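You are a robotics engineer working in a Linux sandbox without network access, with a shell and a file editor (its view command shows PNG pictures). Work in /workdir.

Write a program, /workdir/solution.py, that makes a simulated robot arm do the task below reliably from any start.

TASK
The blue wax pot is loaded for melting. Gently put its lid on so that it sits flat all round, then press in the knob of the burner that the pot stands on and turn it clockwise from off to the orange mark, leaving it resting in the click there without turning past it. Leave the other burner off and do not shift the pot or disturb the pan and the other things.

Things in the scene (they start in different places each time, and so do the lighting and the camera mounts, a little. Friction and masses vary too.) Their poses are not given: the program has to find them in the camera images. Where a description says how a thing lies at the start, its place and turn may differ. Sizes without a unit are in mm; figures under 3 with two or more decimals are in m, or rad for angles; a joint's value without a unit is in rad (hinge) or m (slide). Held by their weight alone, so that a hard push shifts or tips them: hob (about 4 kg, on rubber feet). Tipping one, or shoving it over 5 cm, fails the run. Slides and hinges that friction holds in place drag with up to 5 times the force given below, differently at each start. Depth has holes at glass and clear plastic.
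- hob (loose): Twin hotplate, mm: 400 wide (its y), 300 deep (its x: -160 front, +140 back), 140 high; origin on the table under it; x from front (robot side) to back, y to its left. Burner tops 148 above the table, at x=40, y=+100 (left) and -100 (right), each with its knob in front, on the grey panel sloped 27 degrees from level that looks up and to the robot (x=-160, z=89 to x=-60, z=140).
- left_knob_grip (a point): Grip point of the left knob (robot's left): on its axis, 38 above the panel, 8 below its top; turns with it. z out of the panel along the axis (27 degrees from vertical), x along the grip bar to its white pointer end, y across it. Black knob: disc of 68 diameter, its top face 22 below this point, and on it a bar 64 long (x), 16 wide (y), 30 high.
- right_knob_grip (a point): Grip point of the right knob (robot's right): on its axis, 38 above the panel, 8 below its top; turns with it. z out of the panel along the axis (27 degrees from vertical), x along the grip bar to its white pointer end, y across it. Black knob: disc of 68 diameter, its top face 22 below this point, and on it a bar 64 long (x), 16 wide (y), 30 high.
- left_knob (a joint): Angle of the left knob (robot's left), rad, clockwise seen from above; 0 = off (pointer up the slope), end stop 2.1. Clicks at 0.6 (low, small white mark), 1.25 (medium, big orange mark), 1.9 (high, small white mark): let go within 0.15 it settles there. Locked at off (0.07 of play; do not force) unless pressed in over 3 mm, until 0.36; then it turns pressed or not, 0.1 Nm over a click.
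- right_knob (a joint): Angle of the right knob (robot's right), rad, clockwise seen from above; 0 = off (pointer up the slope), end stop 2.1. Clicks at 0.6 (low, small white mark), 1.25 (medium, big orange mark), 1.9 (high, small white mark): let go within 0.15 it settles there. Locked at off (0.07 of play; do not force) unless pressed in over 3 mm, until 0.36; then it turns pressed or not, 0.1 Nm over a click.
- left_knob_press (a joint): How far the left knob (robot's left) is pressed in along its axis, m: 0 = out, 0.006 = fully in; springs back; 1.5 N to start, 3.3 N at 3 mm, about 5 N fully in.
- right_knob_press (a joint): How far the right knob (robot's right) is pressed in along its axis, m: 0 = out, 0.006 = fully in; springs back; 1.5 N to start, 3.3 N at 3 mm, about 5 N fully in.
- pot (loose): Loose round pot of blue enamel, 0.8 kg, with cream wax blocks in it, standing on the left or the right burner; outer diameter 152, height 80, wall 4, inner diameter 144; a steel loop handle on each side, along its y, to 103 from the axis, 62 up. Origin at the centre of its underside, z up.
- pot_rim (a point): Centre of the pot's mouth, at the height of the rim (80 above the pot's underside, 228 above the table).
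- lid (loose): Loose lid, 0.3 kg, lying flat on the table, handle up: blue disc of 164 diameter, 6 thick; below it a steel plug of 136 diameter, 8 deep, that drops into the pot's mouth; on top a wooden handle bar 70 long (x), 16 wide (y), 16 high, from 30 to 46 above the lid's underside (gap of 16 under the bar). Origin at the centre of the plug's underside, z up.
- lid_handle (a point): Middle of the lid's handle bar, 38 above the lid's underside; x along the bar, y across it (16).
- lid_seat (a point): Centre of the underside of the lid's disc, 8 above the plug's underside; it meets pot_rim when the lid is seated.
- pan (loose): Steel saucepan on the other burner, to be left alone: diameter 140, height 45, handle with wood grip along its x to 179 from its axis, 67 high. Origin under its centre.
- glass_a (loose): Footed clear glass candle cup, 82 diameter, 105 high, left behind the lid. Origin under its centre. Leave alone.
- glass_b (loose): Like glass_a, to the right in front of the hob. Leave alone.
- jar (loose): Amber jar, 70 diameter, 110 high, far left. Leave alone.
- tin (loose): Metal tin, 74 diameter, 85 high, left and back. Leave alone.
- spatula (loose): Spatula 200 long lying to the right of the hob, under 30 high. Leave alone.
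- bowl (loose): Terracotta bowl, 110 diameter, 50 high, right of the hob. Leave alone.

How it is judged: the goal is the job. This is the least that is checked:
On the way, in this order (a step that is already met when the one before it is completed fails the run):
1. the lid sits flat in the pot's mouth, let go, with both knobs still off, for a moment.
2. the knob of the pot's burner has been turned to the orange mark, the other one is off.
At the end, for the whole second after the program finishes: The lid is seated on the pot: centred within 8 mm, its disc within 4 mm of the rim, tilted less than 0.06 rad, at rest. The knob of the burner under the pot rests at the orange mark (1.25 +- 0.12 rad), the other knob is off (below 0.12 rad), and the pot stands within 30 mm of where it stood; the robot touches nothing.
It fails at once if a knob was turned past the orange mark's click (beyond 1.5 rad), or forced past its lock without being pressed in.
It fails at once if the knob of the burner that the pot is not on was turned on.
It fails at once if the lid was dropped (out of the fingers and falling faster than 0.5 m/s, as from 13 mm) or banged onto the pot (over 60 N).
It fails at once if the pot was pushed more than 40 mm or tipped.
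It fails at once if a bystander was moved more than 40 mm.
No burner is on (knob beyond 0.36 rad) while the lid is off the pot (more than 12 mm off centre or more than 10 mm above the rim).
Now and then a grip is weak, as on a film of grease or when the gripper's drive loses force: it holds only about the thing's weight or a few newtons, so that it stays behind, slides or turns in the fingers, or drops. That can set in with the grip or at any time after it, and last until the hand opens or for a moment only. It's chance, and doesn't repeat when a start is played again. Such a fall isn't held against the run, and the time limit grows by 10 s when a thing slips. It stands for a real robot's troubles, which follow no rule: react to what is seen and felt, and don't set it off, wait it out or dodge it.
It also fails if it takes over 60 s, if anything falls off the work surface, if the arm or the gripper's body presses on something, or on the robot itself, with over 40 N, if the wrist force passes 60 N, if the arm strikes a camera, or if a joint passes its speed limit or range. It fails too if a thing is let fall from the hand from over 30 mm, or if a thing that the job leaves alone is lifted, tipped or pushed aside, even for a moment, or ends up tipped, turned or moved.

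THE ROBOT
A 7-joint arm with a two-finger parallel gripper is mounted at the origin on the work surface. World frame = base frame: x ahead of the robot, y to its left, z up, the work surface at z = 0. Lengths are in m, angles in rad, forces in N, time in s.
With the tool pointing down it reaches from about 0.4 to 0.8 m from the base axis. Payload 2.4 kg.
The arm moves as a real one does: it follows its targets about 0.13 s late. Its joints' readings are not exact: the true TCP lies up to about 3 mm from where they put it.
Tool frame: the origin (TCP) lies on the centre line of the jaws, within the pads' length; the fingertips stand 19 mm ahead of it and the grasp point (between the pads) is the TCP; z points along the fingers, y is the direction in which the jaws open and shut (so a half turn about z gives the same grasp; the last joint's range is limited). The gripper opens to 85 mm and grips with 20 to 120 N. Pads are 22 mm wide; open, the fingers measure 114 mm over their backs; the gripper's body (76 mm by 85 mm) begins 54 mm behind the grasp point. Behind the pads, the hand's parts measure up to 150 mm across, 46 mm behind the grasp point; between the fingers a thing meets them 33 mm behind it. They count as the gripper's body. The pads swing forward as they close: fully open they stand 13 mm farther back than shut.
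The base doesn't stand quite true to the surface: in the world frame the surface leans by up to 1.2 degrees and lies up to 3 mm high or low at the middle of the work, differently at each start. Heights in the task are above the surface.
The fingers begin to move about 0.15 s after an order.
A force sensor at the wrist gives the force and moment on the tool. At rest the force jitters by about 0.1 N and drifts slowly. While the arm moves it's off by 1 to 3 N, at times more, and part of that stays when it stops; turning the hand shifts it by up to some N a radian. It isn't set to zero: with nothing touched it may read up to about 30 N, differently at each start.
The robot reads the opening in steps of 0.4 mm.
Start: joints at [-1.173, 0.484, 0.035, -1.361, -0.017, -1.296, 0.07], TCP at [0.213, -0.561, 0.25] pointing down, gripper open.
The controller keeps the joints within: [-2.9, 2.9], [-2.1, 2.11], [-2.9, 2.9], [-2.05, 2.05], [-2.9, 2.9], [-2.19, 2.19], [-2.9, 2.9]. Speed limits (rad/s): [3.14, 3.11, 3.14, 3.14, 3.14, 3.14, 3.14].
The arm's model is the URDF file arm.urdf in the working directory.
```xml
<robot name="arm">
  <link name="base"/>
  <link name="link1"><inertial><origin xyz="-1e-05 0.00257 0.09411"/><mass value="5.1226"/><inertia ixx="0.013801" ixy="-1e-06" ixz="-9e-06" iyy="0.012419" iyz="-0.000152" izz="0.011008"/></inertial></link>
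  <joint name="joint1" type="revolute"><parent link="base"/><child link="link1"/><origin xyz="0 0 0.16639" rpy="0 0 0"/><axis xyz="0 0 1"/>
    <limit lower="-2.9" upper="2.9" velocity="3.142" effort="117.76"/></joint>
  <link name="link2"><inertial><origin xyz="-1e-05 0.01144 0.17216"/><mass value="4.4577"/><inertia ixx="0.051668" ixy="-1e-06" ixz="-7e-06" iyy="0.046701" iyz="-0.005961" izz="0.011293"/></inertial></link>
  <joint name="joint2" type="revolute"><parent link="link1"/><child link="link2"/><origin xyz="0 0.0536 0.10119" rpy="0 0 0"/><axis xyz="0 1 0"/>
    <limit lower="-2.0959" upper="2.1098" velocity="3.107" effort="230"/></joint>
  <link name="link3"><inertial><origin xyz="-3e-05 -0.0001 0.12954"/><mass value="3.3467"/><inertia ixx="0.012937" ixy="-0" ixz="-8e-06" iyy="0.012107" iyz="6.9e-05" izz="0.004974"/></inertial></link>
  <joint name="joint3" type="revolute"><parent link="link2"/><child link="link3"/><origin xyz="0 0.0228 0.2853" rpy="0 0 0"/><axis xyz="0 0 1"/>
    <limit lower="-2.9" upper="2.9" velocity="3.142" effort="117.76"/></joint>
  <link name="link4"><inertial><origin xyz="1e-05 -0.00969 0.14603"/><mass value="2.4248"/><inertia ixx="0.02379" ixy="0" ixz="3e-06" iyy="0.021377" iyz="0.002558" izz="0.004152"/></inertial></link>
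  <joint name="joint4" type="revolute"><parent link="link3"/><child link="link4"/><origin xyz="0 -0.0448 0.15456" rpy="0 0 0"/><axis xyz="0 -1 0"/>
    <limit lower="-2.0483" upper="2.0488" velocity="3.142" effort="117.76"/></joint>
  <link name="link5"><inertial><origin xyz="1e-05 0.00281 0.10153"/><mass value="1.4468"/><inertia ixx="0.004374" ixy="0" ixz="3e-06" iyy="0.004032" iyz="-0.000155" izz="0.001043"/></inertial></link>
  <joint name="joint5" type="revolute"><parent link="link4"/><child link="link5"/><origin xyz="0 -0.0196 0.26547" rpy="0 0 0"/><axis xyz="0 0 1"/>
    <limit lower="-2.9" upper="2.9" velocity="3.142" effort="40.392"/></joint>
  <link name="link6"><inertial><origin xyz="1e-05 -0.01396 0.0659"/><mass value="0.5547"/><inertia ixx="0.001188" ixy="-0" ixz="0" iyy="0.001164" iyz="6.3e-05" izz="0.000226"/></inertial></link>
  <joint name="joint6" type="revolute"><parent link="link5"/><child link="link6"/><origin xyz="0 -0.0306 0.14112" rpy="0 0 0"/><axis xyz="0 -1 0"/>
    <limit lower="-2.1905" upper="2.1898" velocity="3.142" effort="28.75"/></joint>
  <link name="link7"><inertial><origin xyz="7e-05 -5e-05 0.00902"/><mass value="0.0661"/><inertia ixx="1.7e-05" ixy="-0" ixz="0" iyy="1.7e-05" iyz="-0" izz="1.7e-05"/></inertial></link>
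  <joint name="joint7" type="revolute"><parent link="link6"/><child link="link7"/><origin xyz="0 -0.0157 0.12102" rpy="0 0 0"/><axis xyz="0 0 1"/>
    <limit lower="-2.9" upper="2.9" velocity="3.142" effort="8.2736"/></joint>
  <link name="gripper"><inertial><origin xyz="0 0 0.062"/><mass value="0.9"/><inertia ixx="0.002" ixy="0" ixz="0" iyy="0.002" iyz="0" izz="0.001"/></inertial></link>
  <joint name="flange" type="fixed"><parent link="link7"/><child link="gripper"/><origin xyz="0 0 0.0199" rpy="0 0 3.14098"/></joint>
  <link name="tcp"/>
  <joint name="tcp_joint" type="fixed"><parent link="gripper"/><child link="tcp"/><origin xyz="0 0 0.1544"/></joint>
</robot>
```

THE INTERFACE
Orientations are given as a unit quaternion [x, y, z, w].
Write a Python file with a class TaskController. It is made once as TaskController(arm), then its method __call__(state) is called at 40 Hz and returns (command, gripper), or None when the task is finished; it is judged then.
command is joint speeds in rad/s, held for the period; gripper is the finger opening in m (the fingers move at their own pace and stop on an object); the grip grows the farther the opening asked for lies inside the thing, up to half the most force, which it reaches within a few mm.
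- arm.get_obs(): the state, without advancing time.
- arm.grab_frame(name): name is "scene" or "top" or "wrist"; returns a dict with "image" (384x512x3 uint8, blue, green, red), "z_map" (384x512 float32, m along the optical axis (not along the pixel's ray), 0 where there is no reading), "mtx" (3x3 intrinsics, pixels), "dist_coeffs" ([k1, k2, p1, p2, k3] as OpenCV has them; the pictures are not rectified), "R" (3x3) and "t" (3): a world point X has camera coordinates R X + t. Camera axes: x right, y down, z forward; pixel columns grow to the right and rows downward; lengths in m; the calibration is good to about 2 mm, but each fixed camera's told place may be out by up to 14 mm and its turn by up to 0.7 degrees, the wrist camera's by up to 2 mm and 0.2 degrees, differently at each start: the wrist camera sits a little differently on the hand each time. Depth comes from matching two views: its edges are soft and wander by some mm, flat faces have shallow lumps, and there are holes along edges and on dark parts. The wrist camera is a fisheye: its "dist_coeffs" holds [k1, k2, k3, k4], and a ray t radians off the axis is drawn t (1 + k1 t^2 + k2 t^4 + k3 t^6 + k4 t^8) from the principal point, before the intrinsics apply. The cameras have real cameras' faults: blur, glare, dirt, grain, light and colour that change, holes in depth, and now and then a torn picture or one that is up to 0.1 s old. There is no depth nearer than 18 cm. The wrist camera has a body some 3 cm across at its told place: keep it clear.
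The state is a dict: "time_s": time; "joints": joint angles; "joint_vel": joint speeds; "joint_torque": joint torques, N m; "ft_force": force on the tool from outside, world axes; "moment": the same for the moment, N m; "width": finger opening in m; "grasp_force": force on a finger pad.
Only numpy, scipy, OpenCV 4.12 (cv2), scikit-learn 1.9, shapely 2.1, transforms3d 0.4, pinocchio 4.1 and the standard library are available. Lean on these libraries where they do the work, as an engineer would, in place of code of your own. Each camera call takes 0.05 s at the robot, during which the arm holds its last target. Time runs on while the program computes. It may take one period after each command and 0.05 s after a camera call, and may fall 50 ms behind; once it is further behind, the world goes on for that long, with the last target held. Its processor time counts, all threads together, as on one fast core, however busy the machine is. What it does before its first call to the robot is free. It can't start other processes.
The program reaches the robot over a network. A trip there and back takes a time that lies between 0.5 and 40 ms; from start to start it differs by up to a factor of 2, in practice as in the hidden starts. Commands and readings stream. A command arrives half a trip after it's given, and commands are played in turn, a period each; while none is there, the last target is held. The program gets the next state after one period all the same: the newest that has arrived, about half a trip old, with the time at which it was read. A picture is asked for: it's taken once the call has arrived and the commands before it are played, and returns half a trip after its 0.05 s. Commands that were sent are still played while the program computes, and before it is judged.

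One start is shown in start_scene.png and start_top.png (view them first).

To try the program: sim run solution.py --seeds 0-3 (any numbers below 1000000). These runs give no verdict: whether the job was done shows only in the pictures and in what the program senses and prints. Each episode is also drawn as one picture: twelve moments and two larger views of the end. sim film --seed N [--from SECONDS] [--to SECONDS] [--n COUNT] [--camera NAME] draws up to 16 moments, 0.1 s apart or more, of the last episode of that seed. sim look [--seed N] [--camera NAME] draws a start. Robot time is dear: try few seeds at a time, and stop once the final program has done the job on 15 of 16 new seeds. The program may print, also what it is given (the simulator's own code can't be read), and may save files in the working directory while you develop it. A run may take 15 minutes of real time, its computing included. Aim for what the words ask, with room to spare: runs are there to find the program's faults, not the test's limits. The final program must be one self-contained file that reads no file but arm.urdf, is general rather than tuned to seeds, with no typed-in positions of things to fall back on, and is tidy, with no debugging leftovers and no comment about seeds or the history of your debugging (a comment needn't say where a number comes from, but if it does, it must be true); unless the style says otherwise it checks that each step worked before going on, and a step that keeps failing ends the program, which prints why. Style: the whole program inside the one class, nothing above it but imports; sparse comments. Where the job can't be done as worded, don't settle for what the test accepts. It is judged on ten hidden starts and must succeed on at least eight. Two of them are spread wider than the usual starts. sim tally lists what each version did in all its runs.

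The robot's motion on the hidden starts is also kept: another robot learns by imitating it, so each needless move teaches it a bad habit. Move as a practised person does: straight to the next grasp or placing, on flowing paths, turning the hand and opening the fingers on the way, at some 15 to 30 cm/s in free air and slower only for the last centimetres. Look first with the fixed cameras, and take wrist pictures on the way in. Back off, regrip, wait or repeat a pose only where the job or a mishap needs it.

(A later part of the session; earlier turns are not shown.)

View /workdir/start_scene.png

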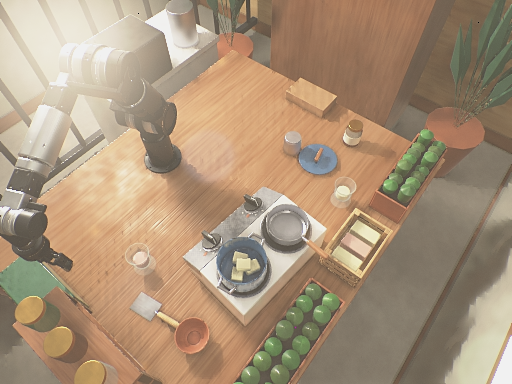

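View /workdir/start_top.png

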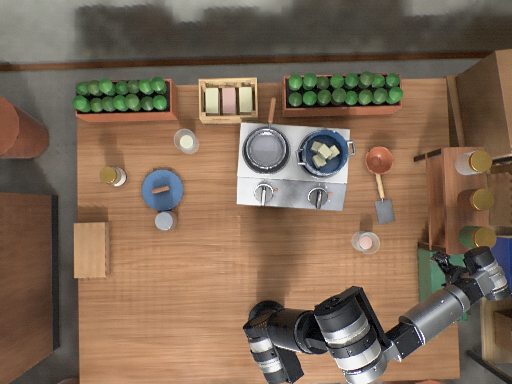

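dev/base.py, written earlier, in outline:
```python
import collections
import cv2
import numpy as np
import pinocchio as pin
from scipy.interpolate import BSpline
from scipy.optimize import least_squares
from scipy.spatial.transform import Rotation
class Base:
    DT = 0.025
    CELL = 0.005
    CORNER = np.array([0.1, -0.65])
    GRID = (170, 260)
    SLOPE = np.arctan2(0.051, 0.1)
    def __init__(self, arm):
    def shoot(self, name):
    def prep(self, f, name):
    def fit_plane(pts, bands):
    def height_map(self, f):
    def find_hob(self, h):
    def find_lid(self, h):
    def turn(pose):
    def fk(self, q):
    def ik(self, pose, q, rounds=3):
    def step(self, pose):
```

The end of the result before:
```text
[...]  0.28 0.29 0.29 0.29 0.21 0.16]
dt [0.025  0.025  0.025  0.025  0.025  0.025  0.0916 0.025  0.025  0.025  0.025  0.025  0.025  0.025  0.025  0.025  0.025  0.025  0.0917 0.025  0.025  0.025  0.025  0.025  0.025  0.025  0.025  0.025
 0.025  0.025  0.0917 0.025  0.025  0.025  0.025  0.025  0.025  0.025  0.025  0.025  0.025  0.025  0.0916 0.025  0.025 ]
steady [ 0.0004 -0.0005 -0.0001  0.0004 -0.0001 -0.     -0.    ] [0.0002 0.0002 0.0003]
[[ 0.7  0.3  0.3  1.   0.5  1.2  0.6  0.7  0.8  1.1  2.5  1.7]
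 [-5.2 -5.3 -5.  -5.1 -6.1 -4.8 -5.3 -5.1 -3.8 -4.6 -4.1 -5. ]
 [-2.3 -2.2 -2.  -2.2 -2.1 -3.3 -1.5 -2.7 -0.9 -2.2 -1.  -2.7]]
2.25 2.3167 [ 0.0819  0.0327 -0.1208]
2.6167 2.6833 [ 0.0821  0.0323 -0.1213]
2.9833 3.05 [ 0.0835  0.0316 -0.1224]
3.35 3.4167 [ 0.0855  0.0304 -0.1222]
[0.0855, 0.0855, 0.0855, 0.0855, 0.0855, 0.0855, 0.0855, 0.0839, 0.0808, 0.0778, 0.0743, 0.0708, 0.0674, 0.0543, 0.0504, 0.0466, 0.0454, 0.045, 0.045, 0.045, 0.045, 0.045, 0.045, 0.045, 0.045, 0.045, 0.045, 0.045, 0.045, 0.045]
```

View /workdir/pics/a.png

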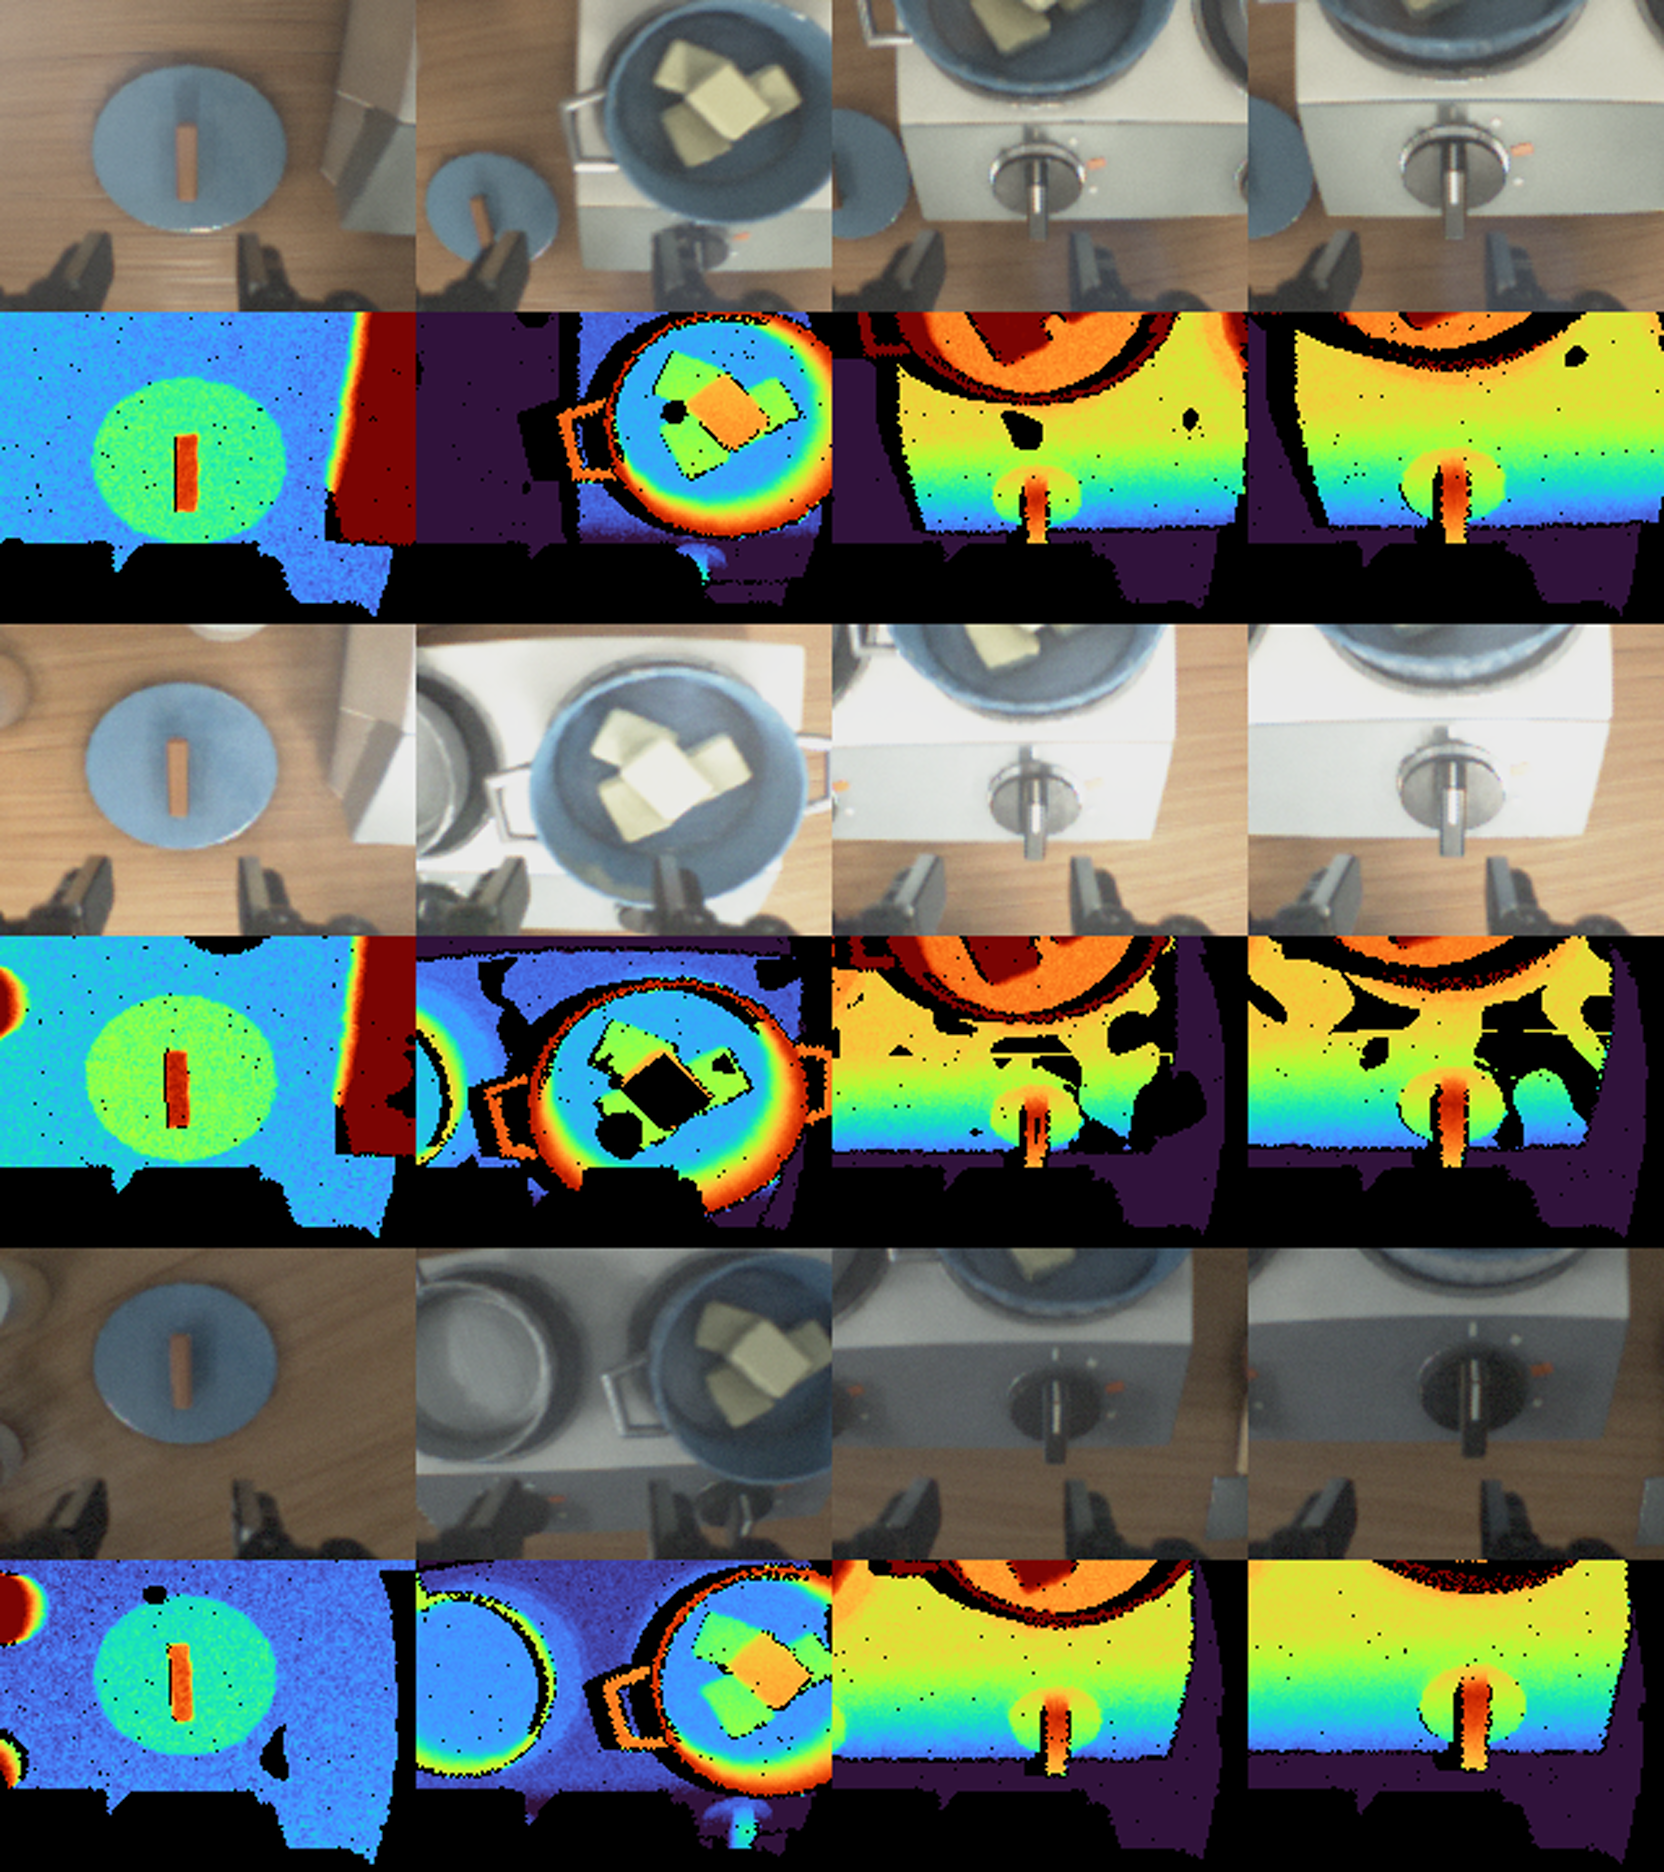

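```bash
cd /workdir; cat > dev/fits.py <<'E'
from base import *
class Fits(Base):
    def project(self, f, pts):
        c = (pts @ f["R"].T + f["t"]).reshape(-1, 1, 3)
        lens = cv2.fisheye if f["name"] == "wrist" else cv2
        return lens.projectPoints(c, np.zeros(3), np.zeros(3), f["mtx"], f["dist_coeffs"])[0].reshape(*pts.shape[:-1], 2)

    @staticmethod
    def near(f, centre, radius):
        pts = f["xyz"].reshape(-1, 3)
        d = pts - centre.astype(np.float32)
        return pts[(np.einsum("ij,ij->i", d, d) < radius ** 2) & (f["z_map"].ravel() > 0)].astype(float)

    @staticmethod
    def thin(pts, n):
        return pts[::len(pts) // n + 1]

    def fit_pot(self, f, rim):
        pts = self.near(f, rim, 0.14)
        wall = self.thin(pts[(pts[:, 2] > rim[2] - 0.045)], 1200)
        if len(wall) < 100: return None
        eye = -f["R"].T @ f["t"]
        def miss(c):
            d = wall[:, :2] - c
            r = np.linalg.norm(d, axis=1)
            facing = np.einsum("ij,ij->i", d, eye[:2] - wall[:, :2]) > 0
            return r - np.where(wall[:,2]>top-0.003, 0.074, np.where(facing, 0.076, 0.072))
        c = rim[:2]; top=rim[2]
        grid = c + np.mgrid[-8:9, -8:9].reshape(2, -1).T * 0.005
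        few = self.thin(wall, 300)
        c = grid[np.argmax((np.abs(np.linalg.norm(few[:, :2] - grid[:, None], axis=2) - 0.074) < 0.005).sum(1))]
        wall = wall[np.abs(np.linalg.norm(wall[:, :2] - c, axis=1) - 0.074) < 0.009]
        top = np.percentile(wall[:,2], 90)
        c = least_squares(miss, c, loss="cauchy", f_scale=0.0015, x_scale=0.001, max_nfev=12).x
        e = miss(c); good = np.abs(e) < 0.003
        d = wall[good, :2] - c
        cover = len(np.unique((np.arctan2(d[:, 1], d[:, 0]) * 12 / np.pi) // 1)) / 24
        r = np.linalg.norm(pts[:, :2] - c, axis=1)
        return np.r_[c, top, cover, np.median(e[good]), e[good].std(), good.sum()]

    def fit_outline(self, f, centre, axes, radius, reach):
        a = np.linspace(0, 2 * np.pi, 72, endpoint=False)
        out = np.c_[np.cos(a), np.sin(a)]
        r = radius + np.arange(-reach, reach + 1e-4, 0.001)
        uv = self.project(f, centre + (out[:, None] * r[:, None]) @ axes[:, :2].T).astype(np.float32)
        bgr = cv2.GaussianBlur(cv2.remap(f["image"], uv, None, cv2.INTER_LINEAR).astype(np.float32), (7, 1), 1.3)
        blue = (bgr[..., 0] - bgr[..., 2])
        drop = blue[:, :-2] - blue[:, 2:]
        k = drop.argmax(1)
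        keep = drop.max(1) > max(2.0, 0.4 * np.percentile(drop.max(1), 80))
        edge = (out * r[k + 1, None])[keep]
        if len(edge) < 15: return None
        miss = lambda c: np.linalg.norm(edge - c[:2], axis=1) - radius - c[2]
        fit = least_squares(miss, np.zeros(3), loss="cauchy", f_scale=0.001, x_scale=0.001, max_nfev=15)
        return np.r_[centre + axes[:, :2] @ fit.x[:2], fit.x[2], (np.abs(fit.fun) < 0.002).sum() / 72]

    def fit_lid(self, f, c):
        pts = self.near(f, c, 0.12)
        r = np.linalg.norm(pts[:, :2] - c[:2], axis=1)
        if (r<0.06).sum()<60: return None
        pl = self.fit_plane(pts[r < 0.06], (0.01, 0.004, 0.003))
        h = pts[:, 2] - pts[:, :2] @ pl[:2] - pl[2]
        disc = pts[np.abs(h) < 0.005]
        bar = pts[(h > 0.024) & (h < 0.04) & (r < 0.07)]
        if len(bar)<8: return None
        c = np.r_[bar[:, :2].mean(0), 0]; c[2] = c[:2] @ pl[:2] + pl[2]
        a = np.linalg.eigh(np.cov(bar[:, :2].T))[1][:, 1]
        o = self.fit_outline(f, c, np.eye(3), 0.082, 0.015)
        if o is None: return None
        return np.r_[c[:2], disc[:, :2].mean(0), o, np.arctan(a[1] / a[0]), pl[:2], np.median(bar[:,2])-c[2]]

    def fit_knob(self, f, foot, K, angle=0):
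        p = (self.near(f, foot, 0.11) - foot) @ K
        panel = self.thin(p[(np.abs(p[:, 0]) < 0.035) & (np.abs(p[:, 1]) < 0.08) & (np.abs(p[:, 1]) > 0.04)], 500)
        if len(panel) < 50: return None
        pl = self.fit_plane(panel, (0.01, 0.004, 0.002))
        h = p[:, 2] - p[:, :2] @ pl[:2] - pl[2]
        rr=np.linalg.norm(p[:, :2], axis=1)
        bar = p[(h > 0.026) & (h < 0.052) & (rr< 0.065), :2]
        if len(bar) < 15: return None
        c = np.median(bar, 0);rr=np.linalg.norm(p[:, :2]-c, axis=1)
        disc = self.thin(p[(np.abs(h - 0.016) < 0.005) & (rr < 0.045), :2],600)
        bar=self.thin(bar,400)
        def miss(x):
            u = np.array([[np.cos(x[2]), np.sin(x[2])], [-np.sin(x[2]), np.cos(x[2])]])
            b = np.abs((bar - x[:2]) @ u) - [0.029, 0.005]
            return np.maximum(0, np.r_[b.ravel(), np.linalg.norm(disc - x[:2], axis=1) - 0.031])
        fit = least_squares(miss, np.r_[c, angle], loss="soft_l1", f_scale=0.003, x_scale=[.001, .001, .03], max_nfev=12)
        x = fit.x
        return np.r_[foot + K @ [x[0], x[1], x[:2] @ pl[:2] + pl[2]], x[2], pl[:2], np.median(h[(rr<.03)&(h<.022)]), np.percentile(h[rr<.03],90), len(bar), len(disc)]
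E
cat > dev/t2.py <<'E'
import sys;sys.path.insert(0,'dev')
from fits import *
import pickle,glob,time
np.set_printoptions(precision=1,suppress=True,linewidth=200)
for fn in sorted(glob.glob('data/fly*')):
    d=pickle.load(open(fn,'rb'));b=Fits(None);fr=[b.prep(f,'wrist') for f in d['frames']]
    hx,hy,yaw=d['hob'];Rz=Rotation.from_euler('z',yaw).as_matrix();o=np.array([hx,hy,0]);side=d['side']
    pot=o+Rz@[.04,.1*side,.228];foot=o+Rz@[-.11,.1*side,.1145];K=Rz@Rotation.from_euler('y',-b.SLOPE).as_matrix()
    for nm,fun,c in(('pot',lambda f:b.fit_pot(f,pot),pot),('lid',lambda f:b.fit_lid(f,np.r_[d['lid'][0],.014]),np.r_[d['lid'][0],.014]),('knob',lambda f:b.fit_knob(f,foot,K),foot)):
        print(nm,c*1e3)
        for i,f in enumerate(fr):
            cc=f['R']@c+f['t']
            if np.hypot(*cc[:2])/cc[2]>1.1 or cc[2]<0: continue
            t=time.time();r=fun(f);t=time.time()-t
            if r is not None:
                ex=''
                if nm=='pot':
                    ex=b.fit_outline(f,r[:3],np.eye(3),.076,.006);ex=None if ex is None else ex*1e3
                print(i,f['tag'][:3],(cc*1e3).astype(int),r*1e3,ex,int(t*1e3))
E
OMP_NUM_THREADS=1 python dev/t2.py
```

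```text
pot [637.9 -25.1 228. ]
7 in [ -48 -147  189] [   625.1    -34.5    228.1   1000.      -0.4      0.9 626000. ] [624.8 -32.9 228.1  -0.6 930.6] 122
8 in [  49 -144  186] [   624.7    -34.     228.6    750.      -0.6      0.9 477000. ] [624.  -32.3 228.6  -0.7 902.8] 10
18 car [ 171 -105  215] [   624.1    -33.6    229.     291.7     -0.1      0.9 602000. ] [623.7 -32.5 229.   -1.2 805.6] 10
19 car [111 -78 233] [   625.2    -33.4    229.6    625.      -0.2      0.8 314000. ] [624.6 -32.8 229.6  -1.  916.7] 9
20 car [ 53 -44 241] [   625.9    -32.1    228.8   1000.      -0.4      0.9 627000. ] [625.3 -32.4 228.8  -0.8 958.3] 20
21 car [  2  -4 231] [   626.7    -32.5    228.9    875.      -0.6      0.8 552000. ] [625.8 -31.9 228.9  -0.8 875. ] 9
22 pot [-14  17 201] [   626.4    -32.     229.2    791.7     -0.5      0.8 529000. ] [626.4 -31.9 229.2  -1.  763.9] 9
23 tok [-13  14 206] [   626.6    -32.1    229.1    833.3     -0.5      0.8 533000. ] [626.2 -31.8 229.1  -1.1 708.3] 9
24 tok [-14  -8 232] [   626.6    -32.4    229.1    875.      -0.6      0.9 553000. ] [626.  -32.  229.1  -1.  819.4] 8
25 tok [-14 -51 236] [   626.3    -32.7    228.6   1000.      -0.6      0.9 757000. ] [625.3 -32.1 228.6  -1.  986.1] 19
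26 tok [-14 -93 226] [   625.5    -32.8    228.3   1000.      -0.7      0.8 755000. ] [ 625.4  -32.6  228.3   -1.1 1000. ] 13
27 tok [ -15 -127  201] [   625.1    -33.2    228.2   1000.      -0.4      1.  771000. ] [624.3 -32.7 228.2  -0.9 902.8] 10
28 tok [ -14 -139  158] [   625.     -32.9    204.6    875.      -0.3      1.  412000. ] [631.2 -34.1 204.6   5.3 375. ] 8
lid [505. 215.  14.]
5 in [-433   11  454] [489.3 202.1 466.4 230.7 487.4 201.   19.7  -0.6 527.8  13.3   9.8 -21.5  27.7]  9
6 in [-351  -30  448] [488.9 202.6 483.8 222.4 487.4 202.7  17.6  -0.2 583.3 -37.8  -6.4   1.1  29.2]  8
7 in [-264  -52  445] [483.8 201.7 487.7 202.3 487.1 204.7  17.7  -0.5 805.6 -95.3  -5.3  14.   30. ]  9
8 in [-175  -62  438] [486.9 204.6 489.1 201.8 486.2 205.2  18.1  -0.4 958.3 -23.5  -7.8   8.1  30.5]  8
9 in [-87 -57 421] [487.7 205.9 488.6 203.9 485.6 206.7  17.7  -0.7 958.3 -57.7   2.3  16.7  31.1]  8
10 in [-28 -33 366] [487.2 206.1 489.8 205.9 485.  207.1  17.6  -1.2 916.7 -41.7  -0.2  14.5  31.5]  9
11 in [-16  -8 284] [493.5 207.  502.  206.7 485.4 207.4  17.4  -1.3 875.  -49.3   0.3  10.8  31.5]  10
12 in [-14   8 231] [ 505.5  206.9  510.6  204.9  486.5  207.7   17.2   -1.5  458.3 -111.6    1.5   10.3   31.4]  11
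13 lid [-14  13 214] [ 502.   207.7  513.4  203.7  486.7  207.7   17.2   -1.7  597.2 -193.5    1.7   10.5   31.5]  19
14 car [-14   8 222] [ 504.6  206.6  510.7  204.5  486.4  207.7   17.2   -1.7  486.1 -114.1    1.6    9.8   31.7]  18
15 car [-14  -9 282] [494.1 206.8 502.1 206.1 485.5 207.6  17.4  -1.3 902.8 -25.3   1.4  11.3  31.7]  10
16 car [-14 -31 350] [487.3 206.9 491.1 207.1 485.4 207.6  17.7  -1.3 916.7 -26.8   1.6  10.6  31.4]  9
17 car [-18 -50 418] [486.5 205.5 489.3 206.9 485.3 207.3  18.   -1.  944.4 -27.7  -3.1  13.7  31.4]  9
18 car [-62 -35 463] [488.3 206.7 489.6 205.6 485.7 207.2  18.1  -0.6 944.4 -26.    1.   11.1  31.3]  12
19 car [-116   -1  484] [488.5 206.  493.1 203.9 486.6 206.9  18.4  -0.6 888.9 -35.   -3.9  12.3  30.6]  8
20 car [-169   40  494] [499.1 205.8 510.3 200.8 487.2 206.7  18.3  -0.4 847.2 -14.2   5.2  17.   30.3]  25
25 tok [-230   52  488] [504.1 205.2 518.8 203.4 490.  207.3  18.3  -1.1 638.9  37.9   5.   22.5  31.1]  13
26 tok [-230   18  475] [489.5 205.4 500.9 202.7 487.5 206.9  18.3  -0.7 902.8 -45.9   3.6  20.2  30.8]  10
27 tok [-231   -8  447] [489.6 204.8 490.  201.5 486.7 206.4  18.3  -0.7 888.9 -30.9   0.8  13.4  30.2]  10
28 tok [-229  -17  403] [487.  205.  488.4 204.7 487.1 206.3  18.2  -0.7 958.3 -63.2  -4.   12.4  30.6]  9
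29 tok [-228  -11  357] [486.7 204.8 489.4 210.4 486.8 206.8  17.8  -0.9 791.7 -55.8   1.4  12.4  30.4]  10
30 kno [-230   -4  331] [486.8 203.8 488.9 216.9 487.  206.6  17.9  -1.1 750.  -44.3  -1.5  14.8  30.6]  10
knob [489.8  -1.3 114.5]
4 in [-319   30  342] [   478.5    -15.3    115.4    -11.9      3.6     13.9     14.9     44.2 179000.  165000. ]  9
5 in [-225  -15  340] [   478.3    -14.6    116.1    -17.7     -6.6     13.1     14.6     44.5 242000.  241000. ]  11
6 in [-138  -34  341] [   477.9    -13.4    116.2      1.9      5.8     14.4     14.4     45.3 263000.  297000. ]  11
7 in [-48 -39 343] [   477.4    -11.     116.      -2.1     -0.6     16.      16.2     45.6 112000.  362000. ]  13
8 in [ 41 -37 340] [   477.5     -9.4    116.6     -5.1      3.2     16.1     14.2     45.2 248000.  390000. ]  13
9 in [128 -21 327] [   477.1     -7.8    116.9     17.6      5.1     14.3     14.4     44.9 286000.  286000. ]  13
18 car [154   1 369] [   476.3     -3.4    118.1   -144.1      7.3    -10.7     14.4     41.8 121000.  197000. ]  13
19 car [ 99  28 387] [   477.7     -8.     117.8     22.     -14.      15.2     13.6     44.  173000.  242000. ]  12
20 car [ 46  63 395] [   488.9    -18.1    123.5   -211.2     -9.2     17.1      9.3     26.6  25000.  105000. ]  13
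26 tok [-14  24 373] [   481.7    -10.5    118.4    -11.2     -5.9     16.1      2.2     34.2  83000.  261000. ]  12
27 tok [-15  -5 344] [   478.7     -9.6    116.6     -4.8     -2.7     16.3     12.7     45.4 187000.  407000. ]  11
28 tok [-14 -15 300] [   478.4    -10.1    116.4      2.2      6.1     17.4     14.4     45.6 279000.  558000. ]  13
29 tok [-13  -9 254] [   479.7    -10.3    116.8      0.4      6.      18.       2.9     45.5 320000.  338000. ]  12
30 kno [-14  -3 229] [   479.5     -9.8    116.5     14.1      2.1     18.       3.1     44.  275000.  409000. ]  12
pot [ 626.1 -132.6  228. ]
6 in [ -51 -143  184] [   616.9   -137.8    230.    1000.      -0.3      0.9 605000. ] [ 616.7 -136.4  230.    -0.3  875. ] 12
7 in [  49 -144  190] [   616.4   -138.1    230.4    791.7     -0.2      0.9 503000. ] [ 616.  -136.3  230.4   -0.8  847.2] 23
8 in [ 146 -143  190] [   615.8   -138.2    230.2    333.3     -0.1      0.8 725000. ] [ 615.5 -136.2  230.2   -0.9  694.4] 14
21 car [220 -73 234] [  618.   -111.2   218.5   166.7     0.      1.5 86000. ] [ 620.6 -111.2  218.5    0.5  263.9] 9
22 car [150 -54 239] [   616.1   -136.7    230.8    458.3     -0.1      0.9 342000. ] [ 616.3 -136.5  230.8   -1.   763.9] 12
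23 car [ 81 -31 241] [   617.1   -136.6    230.9    833.3     -0.2      0.9 398000. ] [ 616.7 -136.5  230.9   -1.1  902.8] 11
24 car [ 17  -4 232] [   617.4   -136.2    230.7    875.      -0.5      0.8 572000. ] [ 617.3 -136.2  230.7   -1.1  888.9] 12
25 car [-10  14 211] [   617.5   -136.3    231.     833.3     -0.3      0.8 535000. ] [ 617.5 -136.3  231.    -0.9  777.8] 11
26 pot [-14  17 201] [   617.4   -136.4    230.8    750.      -0.3      0.8 500000. ] [ 617.3 -136.4  230.8   -0.7  736.1] 11
27 tok [-13  14 206] [   617.6   -136.4    230.7    833.3     -0.3      0.9 559000. ] [ 617.4 -136.4  230.7   -0.8  819.4] 10
28 tok [-14  -9 233] [   617.5   -136.4    230.6    916.7     -0.3      0.9 562000. ] [ 617.5 -136.2  230.6   -1.   819.4] 25
29 tok [-14 -51 237] [   617.5   -136.6    230.4   1000.      -0.3      0.8 614000. ] [ 617.3 -136.2  230.4   -1.3  888.9] 10
30 tok [-14 -93 227] [   617.2   -136.9    230.3   1000.      -0.6      0.8 811000. ] [ 617.4 -136.8  230.3   -1.2  986.1] 11
31 tok [ -15 -127  201] [   617.    -137.     230.1   1000.      -0.3      0.9 596000. ] [ 616.1 -136.9  230.1   -0.7  958.3] 9
32 tok [ -14 -139  159] [   617.2   -137.2    204.9    833.3     -0.1      1.  401000. ] [ 624.7 -138.2  204.9    6.4  347.2] 9
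lid [525. 315.  14.]
6 in [-451    4  458] [ 513.7  308.5  491.7  331.6  512.5  309.4   22.3   -0.3  541.7 -121.6  -23.6   39.3   29.4]  15
7 in [-366  -27  453] [512.5 309.2 508.2 319.6 512.7 309.8  22.7  -0.4 666.7 -55.3  -8.1  15.5  29.7]  12
8 in [-278  -45  448] [514.6 309.3 513.8 306.  512.4 309.5  22.3  -0.1 944.4 -57.5  -5.5  13.6  30. ]  9
9 in [-188  -54  440] [511.8 309.5 514.5 305.5 512.1 310.5  22.   -0.2 972.2 -61.2  -5.2  17.4  30.6]  7
10 in [-101  -54  424] [513.7 310.2 514.4 307.7 511.5 311.3  21.7  -0.5 986.1 -87.1  -1.4  17.3  31.2]  8
11 in [-31 -35 377] [513.5 311.1 515.5 310.3 511.5 311.6  21.6  -0.6 986.1 -44.3  -3.4  11.2  31.6]  9
12 in [-16 -11 295] [515.  310.7 526.1 310.3 511.9 311.4  21.4  -0.9 958.3 -71.6  -2.4  14.2  32. ]  11
13 in [-13   7 237] [ 527.5  310.3  534.9  308.1  512.8  311.3   21.3   -1.2  708.3 -116.2   -0.3   14.3   31.6]  14
14 lid [-13  13 215] [ 511.   312.8  538.7  305.5  512.4  311.3   21.4   -1.3  819.4 -581.8   -0.8   13.3   31.9]  12
15 car [-14   8 223] [ 525.   310.3  536.5  307.7  512.6  311.2   21.4   -1.2  847.2 -144.3   -2.    12.5   31.6]  12
16 car [-14  -9 283] [516.9 310.6 527.5 310.4 512.1 311.4  21.5  -1.1 916.7 -63.6  -1.5  14.7  31.7]  11
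17 car [-13 -32 350] [513.  311.5 516.4 311.1 511.7 311.8  21.6  -0.9 986.1 -59.   -1.4  14.8  31.4]  15
18 car [-22 -50 417] [513.7 311.  514.6 311.5 511.2 312.1  21.7  -0.6 972.2 -62.2   0.2  12.   31.2]  10
19 car [-80 -45 452] [ 513.1  310.5  514.8  309.7  511.5  311.8   21.8   -0.3 1000.   -69.8   -3.2    9.2   30.9]  11
20 car [-147  -27  472] [ 513.4  310.8  516.2  307.8  512.2  311.6   22.2   -0.1 1000.   -77.   -11.4   12.    31.1]  9
21 car [-215   -5  483] [ 511.8  309.8  516.1  305.8  512.4  311.1   22.3    0.2  986.1 -102.9   -0.5   21.1   30.8]  8
22 car [-282   21  491] [513.6 310.2 520.  309.7 513.  311.3  22.6  -0.1 888.9 -63.9   1.3  14.2  30.2]  10
23 car [-348   52  495] [516.3 308.5 528.  328.2 513.  311.1  23.2  -0.4 680.6  -1.9  -1.7  23.5  29. ]  10
29 tok [-440   53  489] [515.6 309.7 500.  340.4 513.8 311.6  23.8  -1.2 513.9 -81.1  -5.9  -5.2  29.2]  9
30 tok [-440   19  476] [513.3 309.8 497.6 332.7 514.  309.9  24.   -0.4 611.1 -95.1   9.3   7.2  29.1]  8
31 tok [-441   -7  447] [513.6 309.7 494.5 332.6 513.6 309.6  24.2  -0.2 611.1 -48.4   7.7  -2.3  29. ]  8
knob [ 478.  -108.7  114.5]
2 in [-353  113  341] [   474.6   -127.     121.5     -3.8    -10.6     18.3      3.      25.1  23000.  118000. ]  9
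3 in [-286   44  333] [   470.4   -121.4    118.7     28.4      8.2     13.2     14.8     45.3 214000.  210000. ]  8
4 in [-207   -2  331] [   470.3   -120.6    118.9     41.      -4.4     11.      14.9     44.6 262000.  277000. ]  10
5 in [-120  -28  333] [   470.5   -119.7    118.9     -0.3     -9.9     15.4     15.1     45.2 281000.  359000. ]  9
6 in [-32 -37 339] [   470.    -118.2    118.5     37.7     -7.5     16.7     14.2     45.9 231000.  445000. ]  8
7 in [ 57 -36 344] [   469.4   -116.3    118.1     34.8     -2.9     15.2     15.3     45.1 227000.  399000. ]  9
8 in [147 -35 345] [   467.1   -110.4    118.4    -60.6     24.3     -9.6     14.8     41.6 123000.  233000. ]  13
23 car [ 77  75 395] [   475.6   -116.2    122.      60.6     26.5     11.9     13.7     42.4 100000.  168000. ]  11
30 tok [-14  24 374] [   473.2   -117.6    120.2      7.7     -7.4     17.9      2.3     34.4  86000.  285000. ]  12
31 tok [-15  -5 345] [   470.5   -117.2    118.7     28.9      5.7     17.4     14.9     45.3 179000.  429000. ]  9
32 tok [-14 -14 300] [   470.7   -117.2    118.5     23.3     -0.5     17.7     15.1     45.9 297000.  571000. ]  9
33 tok [-13  -9 254] [   471.8   -117.8    119.2     27.4     -3.6     15.4     13.6     45.6 338000.  357000. ]  12
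34 kno [-14  -3 229] [   471.2   -117.5    118.8     34.9     -2.3     17.5     14.7     45.  237000.  441000. ]  12
pot [ 650.4 -204.   228. ]
23 car [195 -87 229] [  646.8  -202.7   213.4   166.7     0.2     1.5 90000. ] [ 646.5 -201.8  213.4    1.5  236.1] 10
24 car [132 -50 238] [   656.9   -226.9    225.5    458.3     -0.1      0.9 571000. ] [ 656.5 -227.3  225.5    0.2  694.4] 12
25 car [ 65 -19 239] [   657.4   -226.4    226.4    791.7     -0.1      0.9 507000. ] [ 657.1 -226.   226.4    0.   861.1] 12
26 car [  5   5 225] [   657.7   -226.3    226.3    916.7     -0.1      0.9 637000. ] [ 657.1 -225.9  226.3    0.1  861.1] 10
27 pot [-14  17 201] [   657.7   -226.2    226.1    833.3     -0.2      0.8 703000. ] [ 657.1 -225.9  226.1    0.2  819.4] 11
28 tok [-12  15 206] [   657.9   -226.2    226.4    875.      -0.1      0.9 732000. ] [ 657.3 -225.8  226.4    0.1  805.6] 11
29 tok [-14  -9 232] [   657.7   -226.4    226.    1000.      -0.2      0.9 685000. ] [ 657.2 -225.7  226.    -0.2  930.6] 11
30 tok [-14 -52 236] [   657.9   -226.5    226.2   1000.      -0.2      0.9 772000. ] [ 657.6 -225.9  226.2   -0.5  930.6] 13
31 tok [-13 -94 226] [   658.    -226.6    226.    1000.      -0.3      0.9 712000. ] [ 657.7 -226.4  226.    -0.6  958.3] 12
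32 tok [ -13 -127  202] [   658.2   -227.     226.2   1000.      -0.1      0.9 699000. ] [ 657.1 -226.5  226.2   -0.7  902.8] 12
33 tok [ -13 -139  159] [   658.    -226.8    206.1    958.3      0.       0.9 329000. ] [ 668.6 -226.4  206.1    6.6  472.2] 9
lid [460. 355.  14.]
5 in [-519  156  500] [ 474.9  332.2  483.9  318.   472.4  329.6   14.1    0.6  541.7 -452.9  -17.3   10.9   30. ]  13
6 in [-444  109  492] [ 472.2  333.2  479.   322.   472.7  330.1   14.6    0.   625.  -503.6  -11.4    2.3   30.5]  11
7 in [-361   77  486] [ 472.9  332.   485.   331.7  471.1  332.7   14.6    0.7  652.8 -527.4   -9.6   -1.    29.2]  10
8 in [-275   52  479] [ 473.6  331.5  481.5  321.3  471.9  332.9   14.1   -0.1  791.7 -521.6  -11.1   -1.3   30.4]  9
9 in [-191   23  466] [ 472.5  331.7  474.   326.3  471.4  333.3   13.7   -0.   930.6 -493.2  -22.     3.2   31.4]  9
10 in [-110   -7  444] [ 471.9  332.8  472.3  329.8  470.9  334.2   14.1   -0.2  986.1 -544.3  -13.4   -7.5   30.7]  7
11 in [-38 -31 398] [ 471.8  333.7  472.2  332.   470.6  334.2   14.1   -0.4 1000.  -475.8  -16.6   -6.8   31.3]  9
12 in [-17 -16 314] [ 472.8  333.4  474.   331.5  470.7  334.2   14.3   -0.3  986.1 -509.4  -16.9   -3.1   31.7]  24
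13 in [-13   2 247] [ 473.8  332.9  479.3  328.8  470.7  334.2   14.3   -0.6  930.6 -494.1  -16.6   -0.2   32. ]  11
14 lid [-13  13 214] [ 454.9  343.9  482.8  326.1  470.6  334.1   14.7   -0.9  513.9 -760.2  -16.5   -0.4   31.8]  13
15 car [-15   9 223] [ 466.5  336.9  482.   327.2  471.   333.9   14.5   -0.8  902.8 -496.8  -16.8   -1.5   32. ]  11
16 car [-14  -9 282] [ 473.3  333.4  474.9  331.4  470.7  334.2   14.3   -0.5  986.1 -507.1  -14.7   -0.8   31.9]  11
17 car [-14 -31 350] [ 473.   333.5  473.1  332.5  470.5  334.3   14.2   -0.4  972.2 -485.8  -15.9   -1.3   31.6]  23
18 car [-21 -45 416] [ 472.4  333.8  471.9  333.2  470.3  334.3   14.2   -0.3  986.1 -516.    -8.     0.2   31.4]  12
19 car [-71 -20 457] [ 470.6  334.4  472.8  331.3  470.4  334.6   14.    -0.1  958.3 -520.7  -12.5    5.2   31.2]  7
20 car [-133    9  481] [ 470.6  334.1  474.1  330.3  470.6  334.4   14.2   -0.2  902.8 -485.1  -22.2   -0.2   30.8]  8
21 car [-200   35  495] [ 471.9  333.5  479.5  327.5  471.2  334.5   14.3    0.1  833.3 -500.9  -13.3   -3.9   30.7]  9
22 car [-271   56  504] [ 474.5  331.4  488.6  327.8  472.   333.8   14.7    0.1  819.4 -573.5  -15.5  -18.    30.8]  10
23 car [-344   71  508] [ 473.5  332.6  490.1  329.3  471.6  333.9   14.6    0.2  680.6 -495.7  -34.9   -4.5   30.9]  11
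24 car [-420   79  507] [ 476.3  331.9  479.5  327.1  472.8  334.3   14.2    0.5  555.6 -540.9  -23.6   14.6   29.4]  12
25 car [-497   82  498] [ 475.5  332.5  475.7  325.5  473.   333.    15.1    0.2  486.1 -487.9  -11.5   -8.8   29.2]  17
knob [ 500.8 -216.   114.5]
2 in [-299   23  311] [   513.9   -240.3    115.6     22.7     -2.5      4.4     14.6     45.6 201000.  242000. ]  14
3 in [-218  -37  306] [   513.6   -238.6    115.4     20.8     -8.5      4.3     16.1     46.3 196000.  242000. ]  9
4 in [-127  -76  307] [   513.4   -238.5    115.8      0.9    -11.4      5.6     16.1     46.4 356000.  343000. ]  10
5 in [-33 -99 310] [   513.2   -237.     115.8      0.4    -14.6      4.2     15.8     46.3 292000.  561000. ]  10
6 in [  59 -116  313] [   512.2   -235.4    115.8    -11.1    -12.1      2.4     15.1     46.  309000.  464000. ]  10
24 car [148  56 392] [   509.9   -227.     116.9    -75.1    -10.4    -13.7     14.3     26.2  29000.  161000. ]  13
25 car [ 74  88 393] [  510.9  -234.6   123.3    35.4    -6.5   107.9     7.7    37.5 86000.  93000. ]  11
30 tok [-14  60 386] [   525.8   -236.8    123.4   -169.3     -3.1      6.1      3.4     18.8  19000.  158000. ]  12
31 tok [-13  23 373] [   513.7   -235.8    117.4     -0.3    -17.8      1.6      5.8     45.1 160000.  329000. ]  12
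32 tok [-13  -5 345] [   513.4   -236.6    116.5    -12.2    -17.3      6.      14.4     45.9 223000.  457000. ]  10
33 tok [-13 -15 300] [   513.4   -236.4    116.6     -2.1    -12.6      3.5     15.1     46.  325000.  304000. ]  12
34 tok [-13  -9 253] [   513.5   -236.4    116.7    -10.6    -10.3      1.7     15.      45.9 245000.  403000. ]  12
35 kno [-13  -3 229] [   513.9   -236.5    116.8     -8.6    -11.4      3.8     15.8     45.9 311000.  469000. ]  11
```

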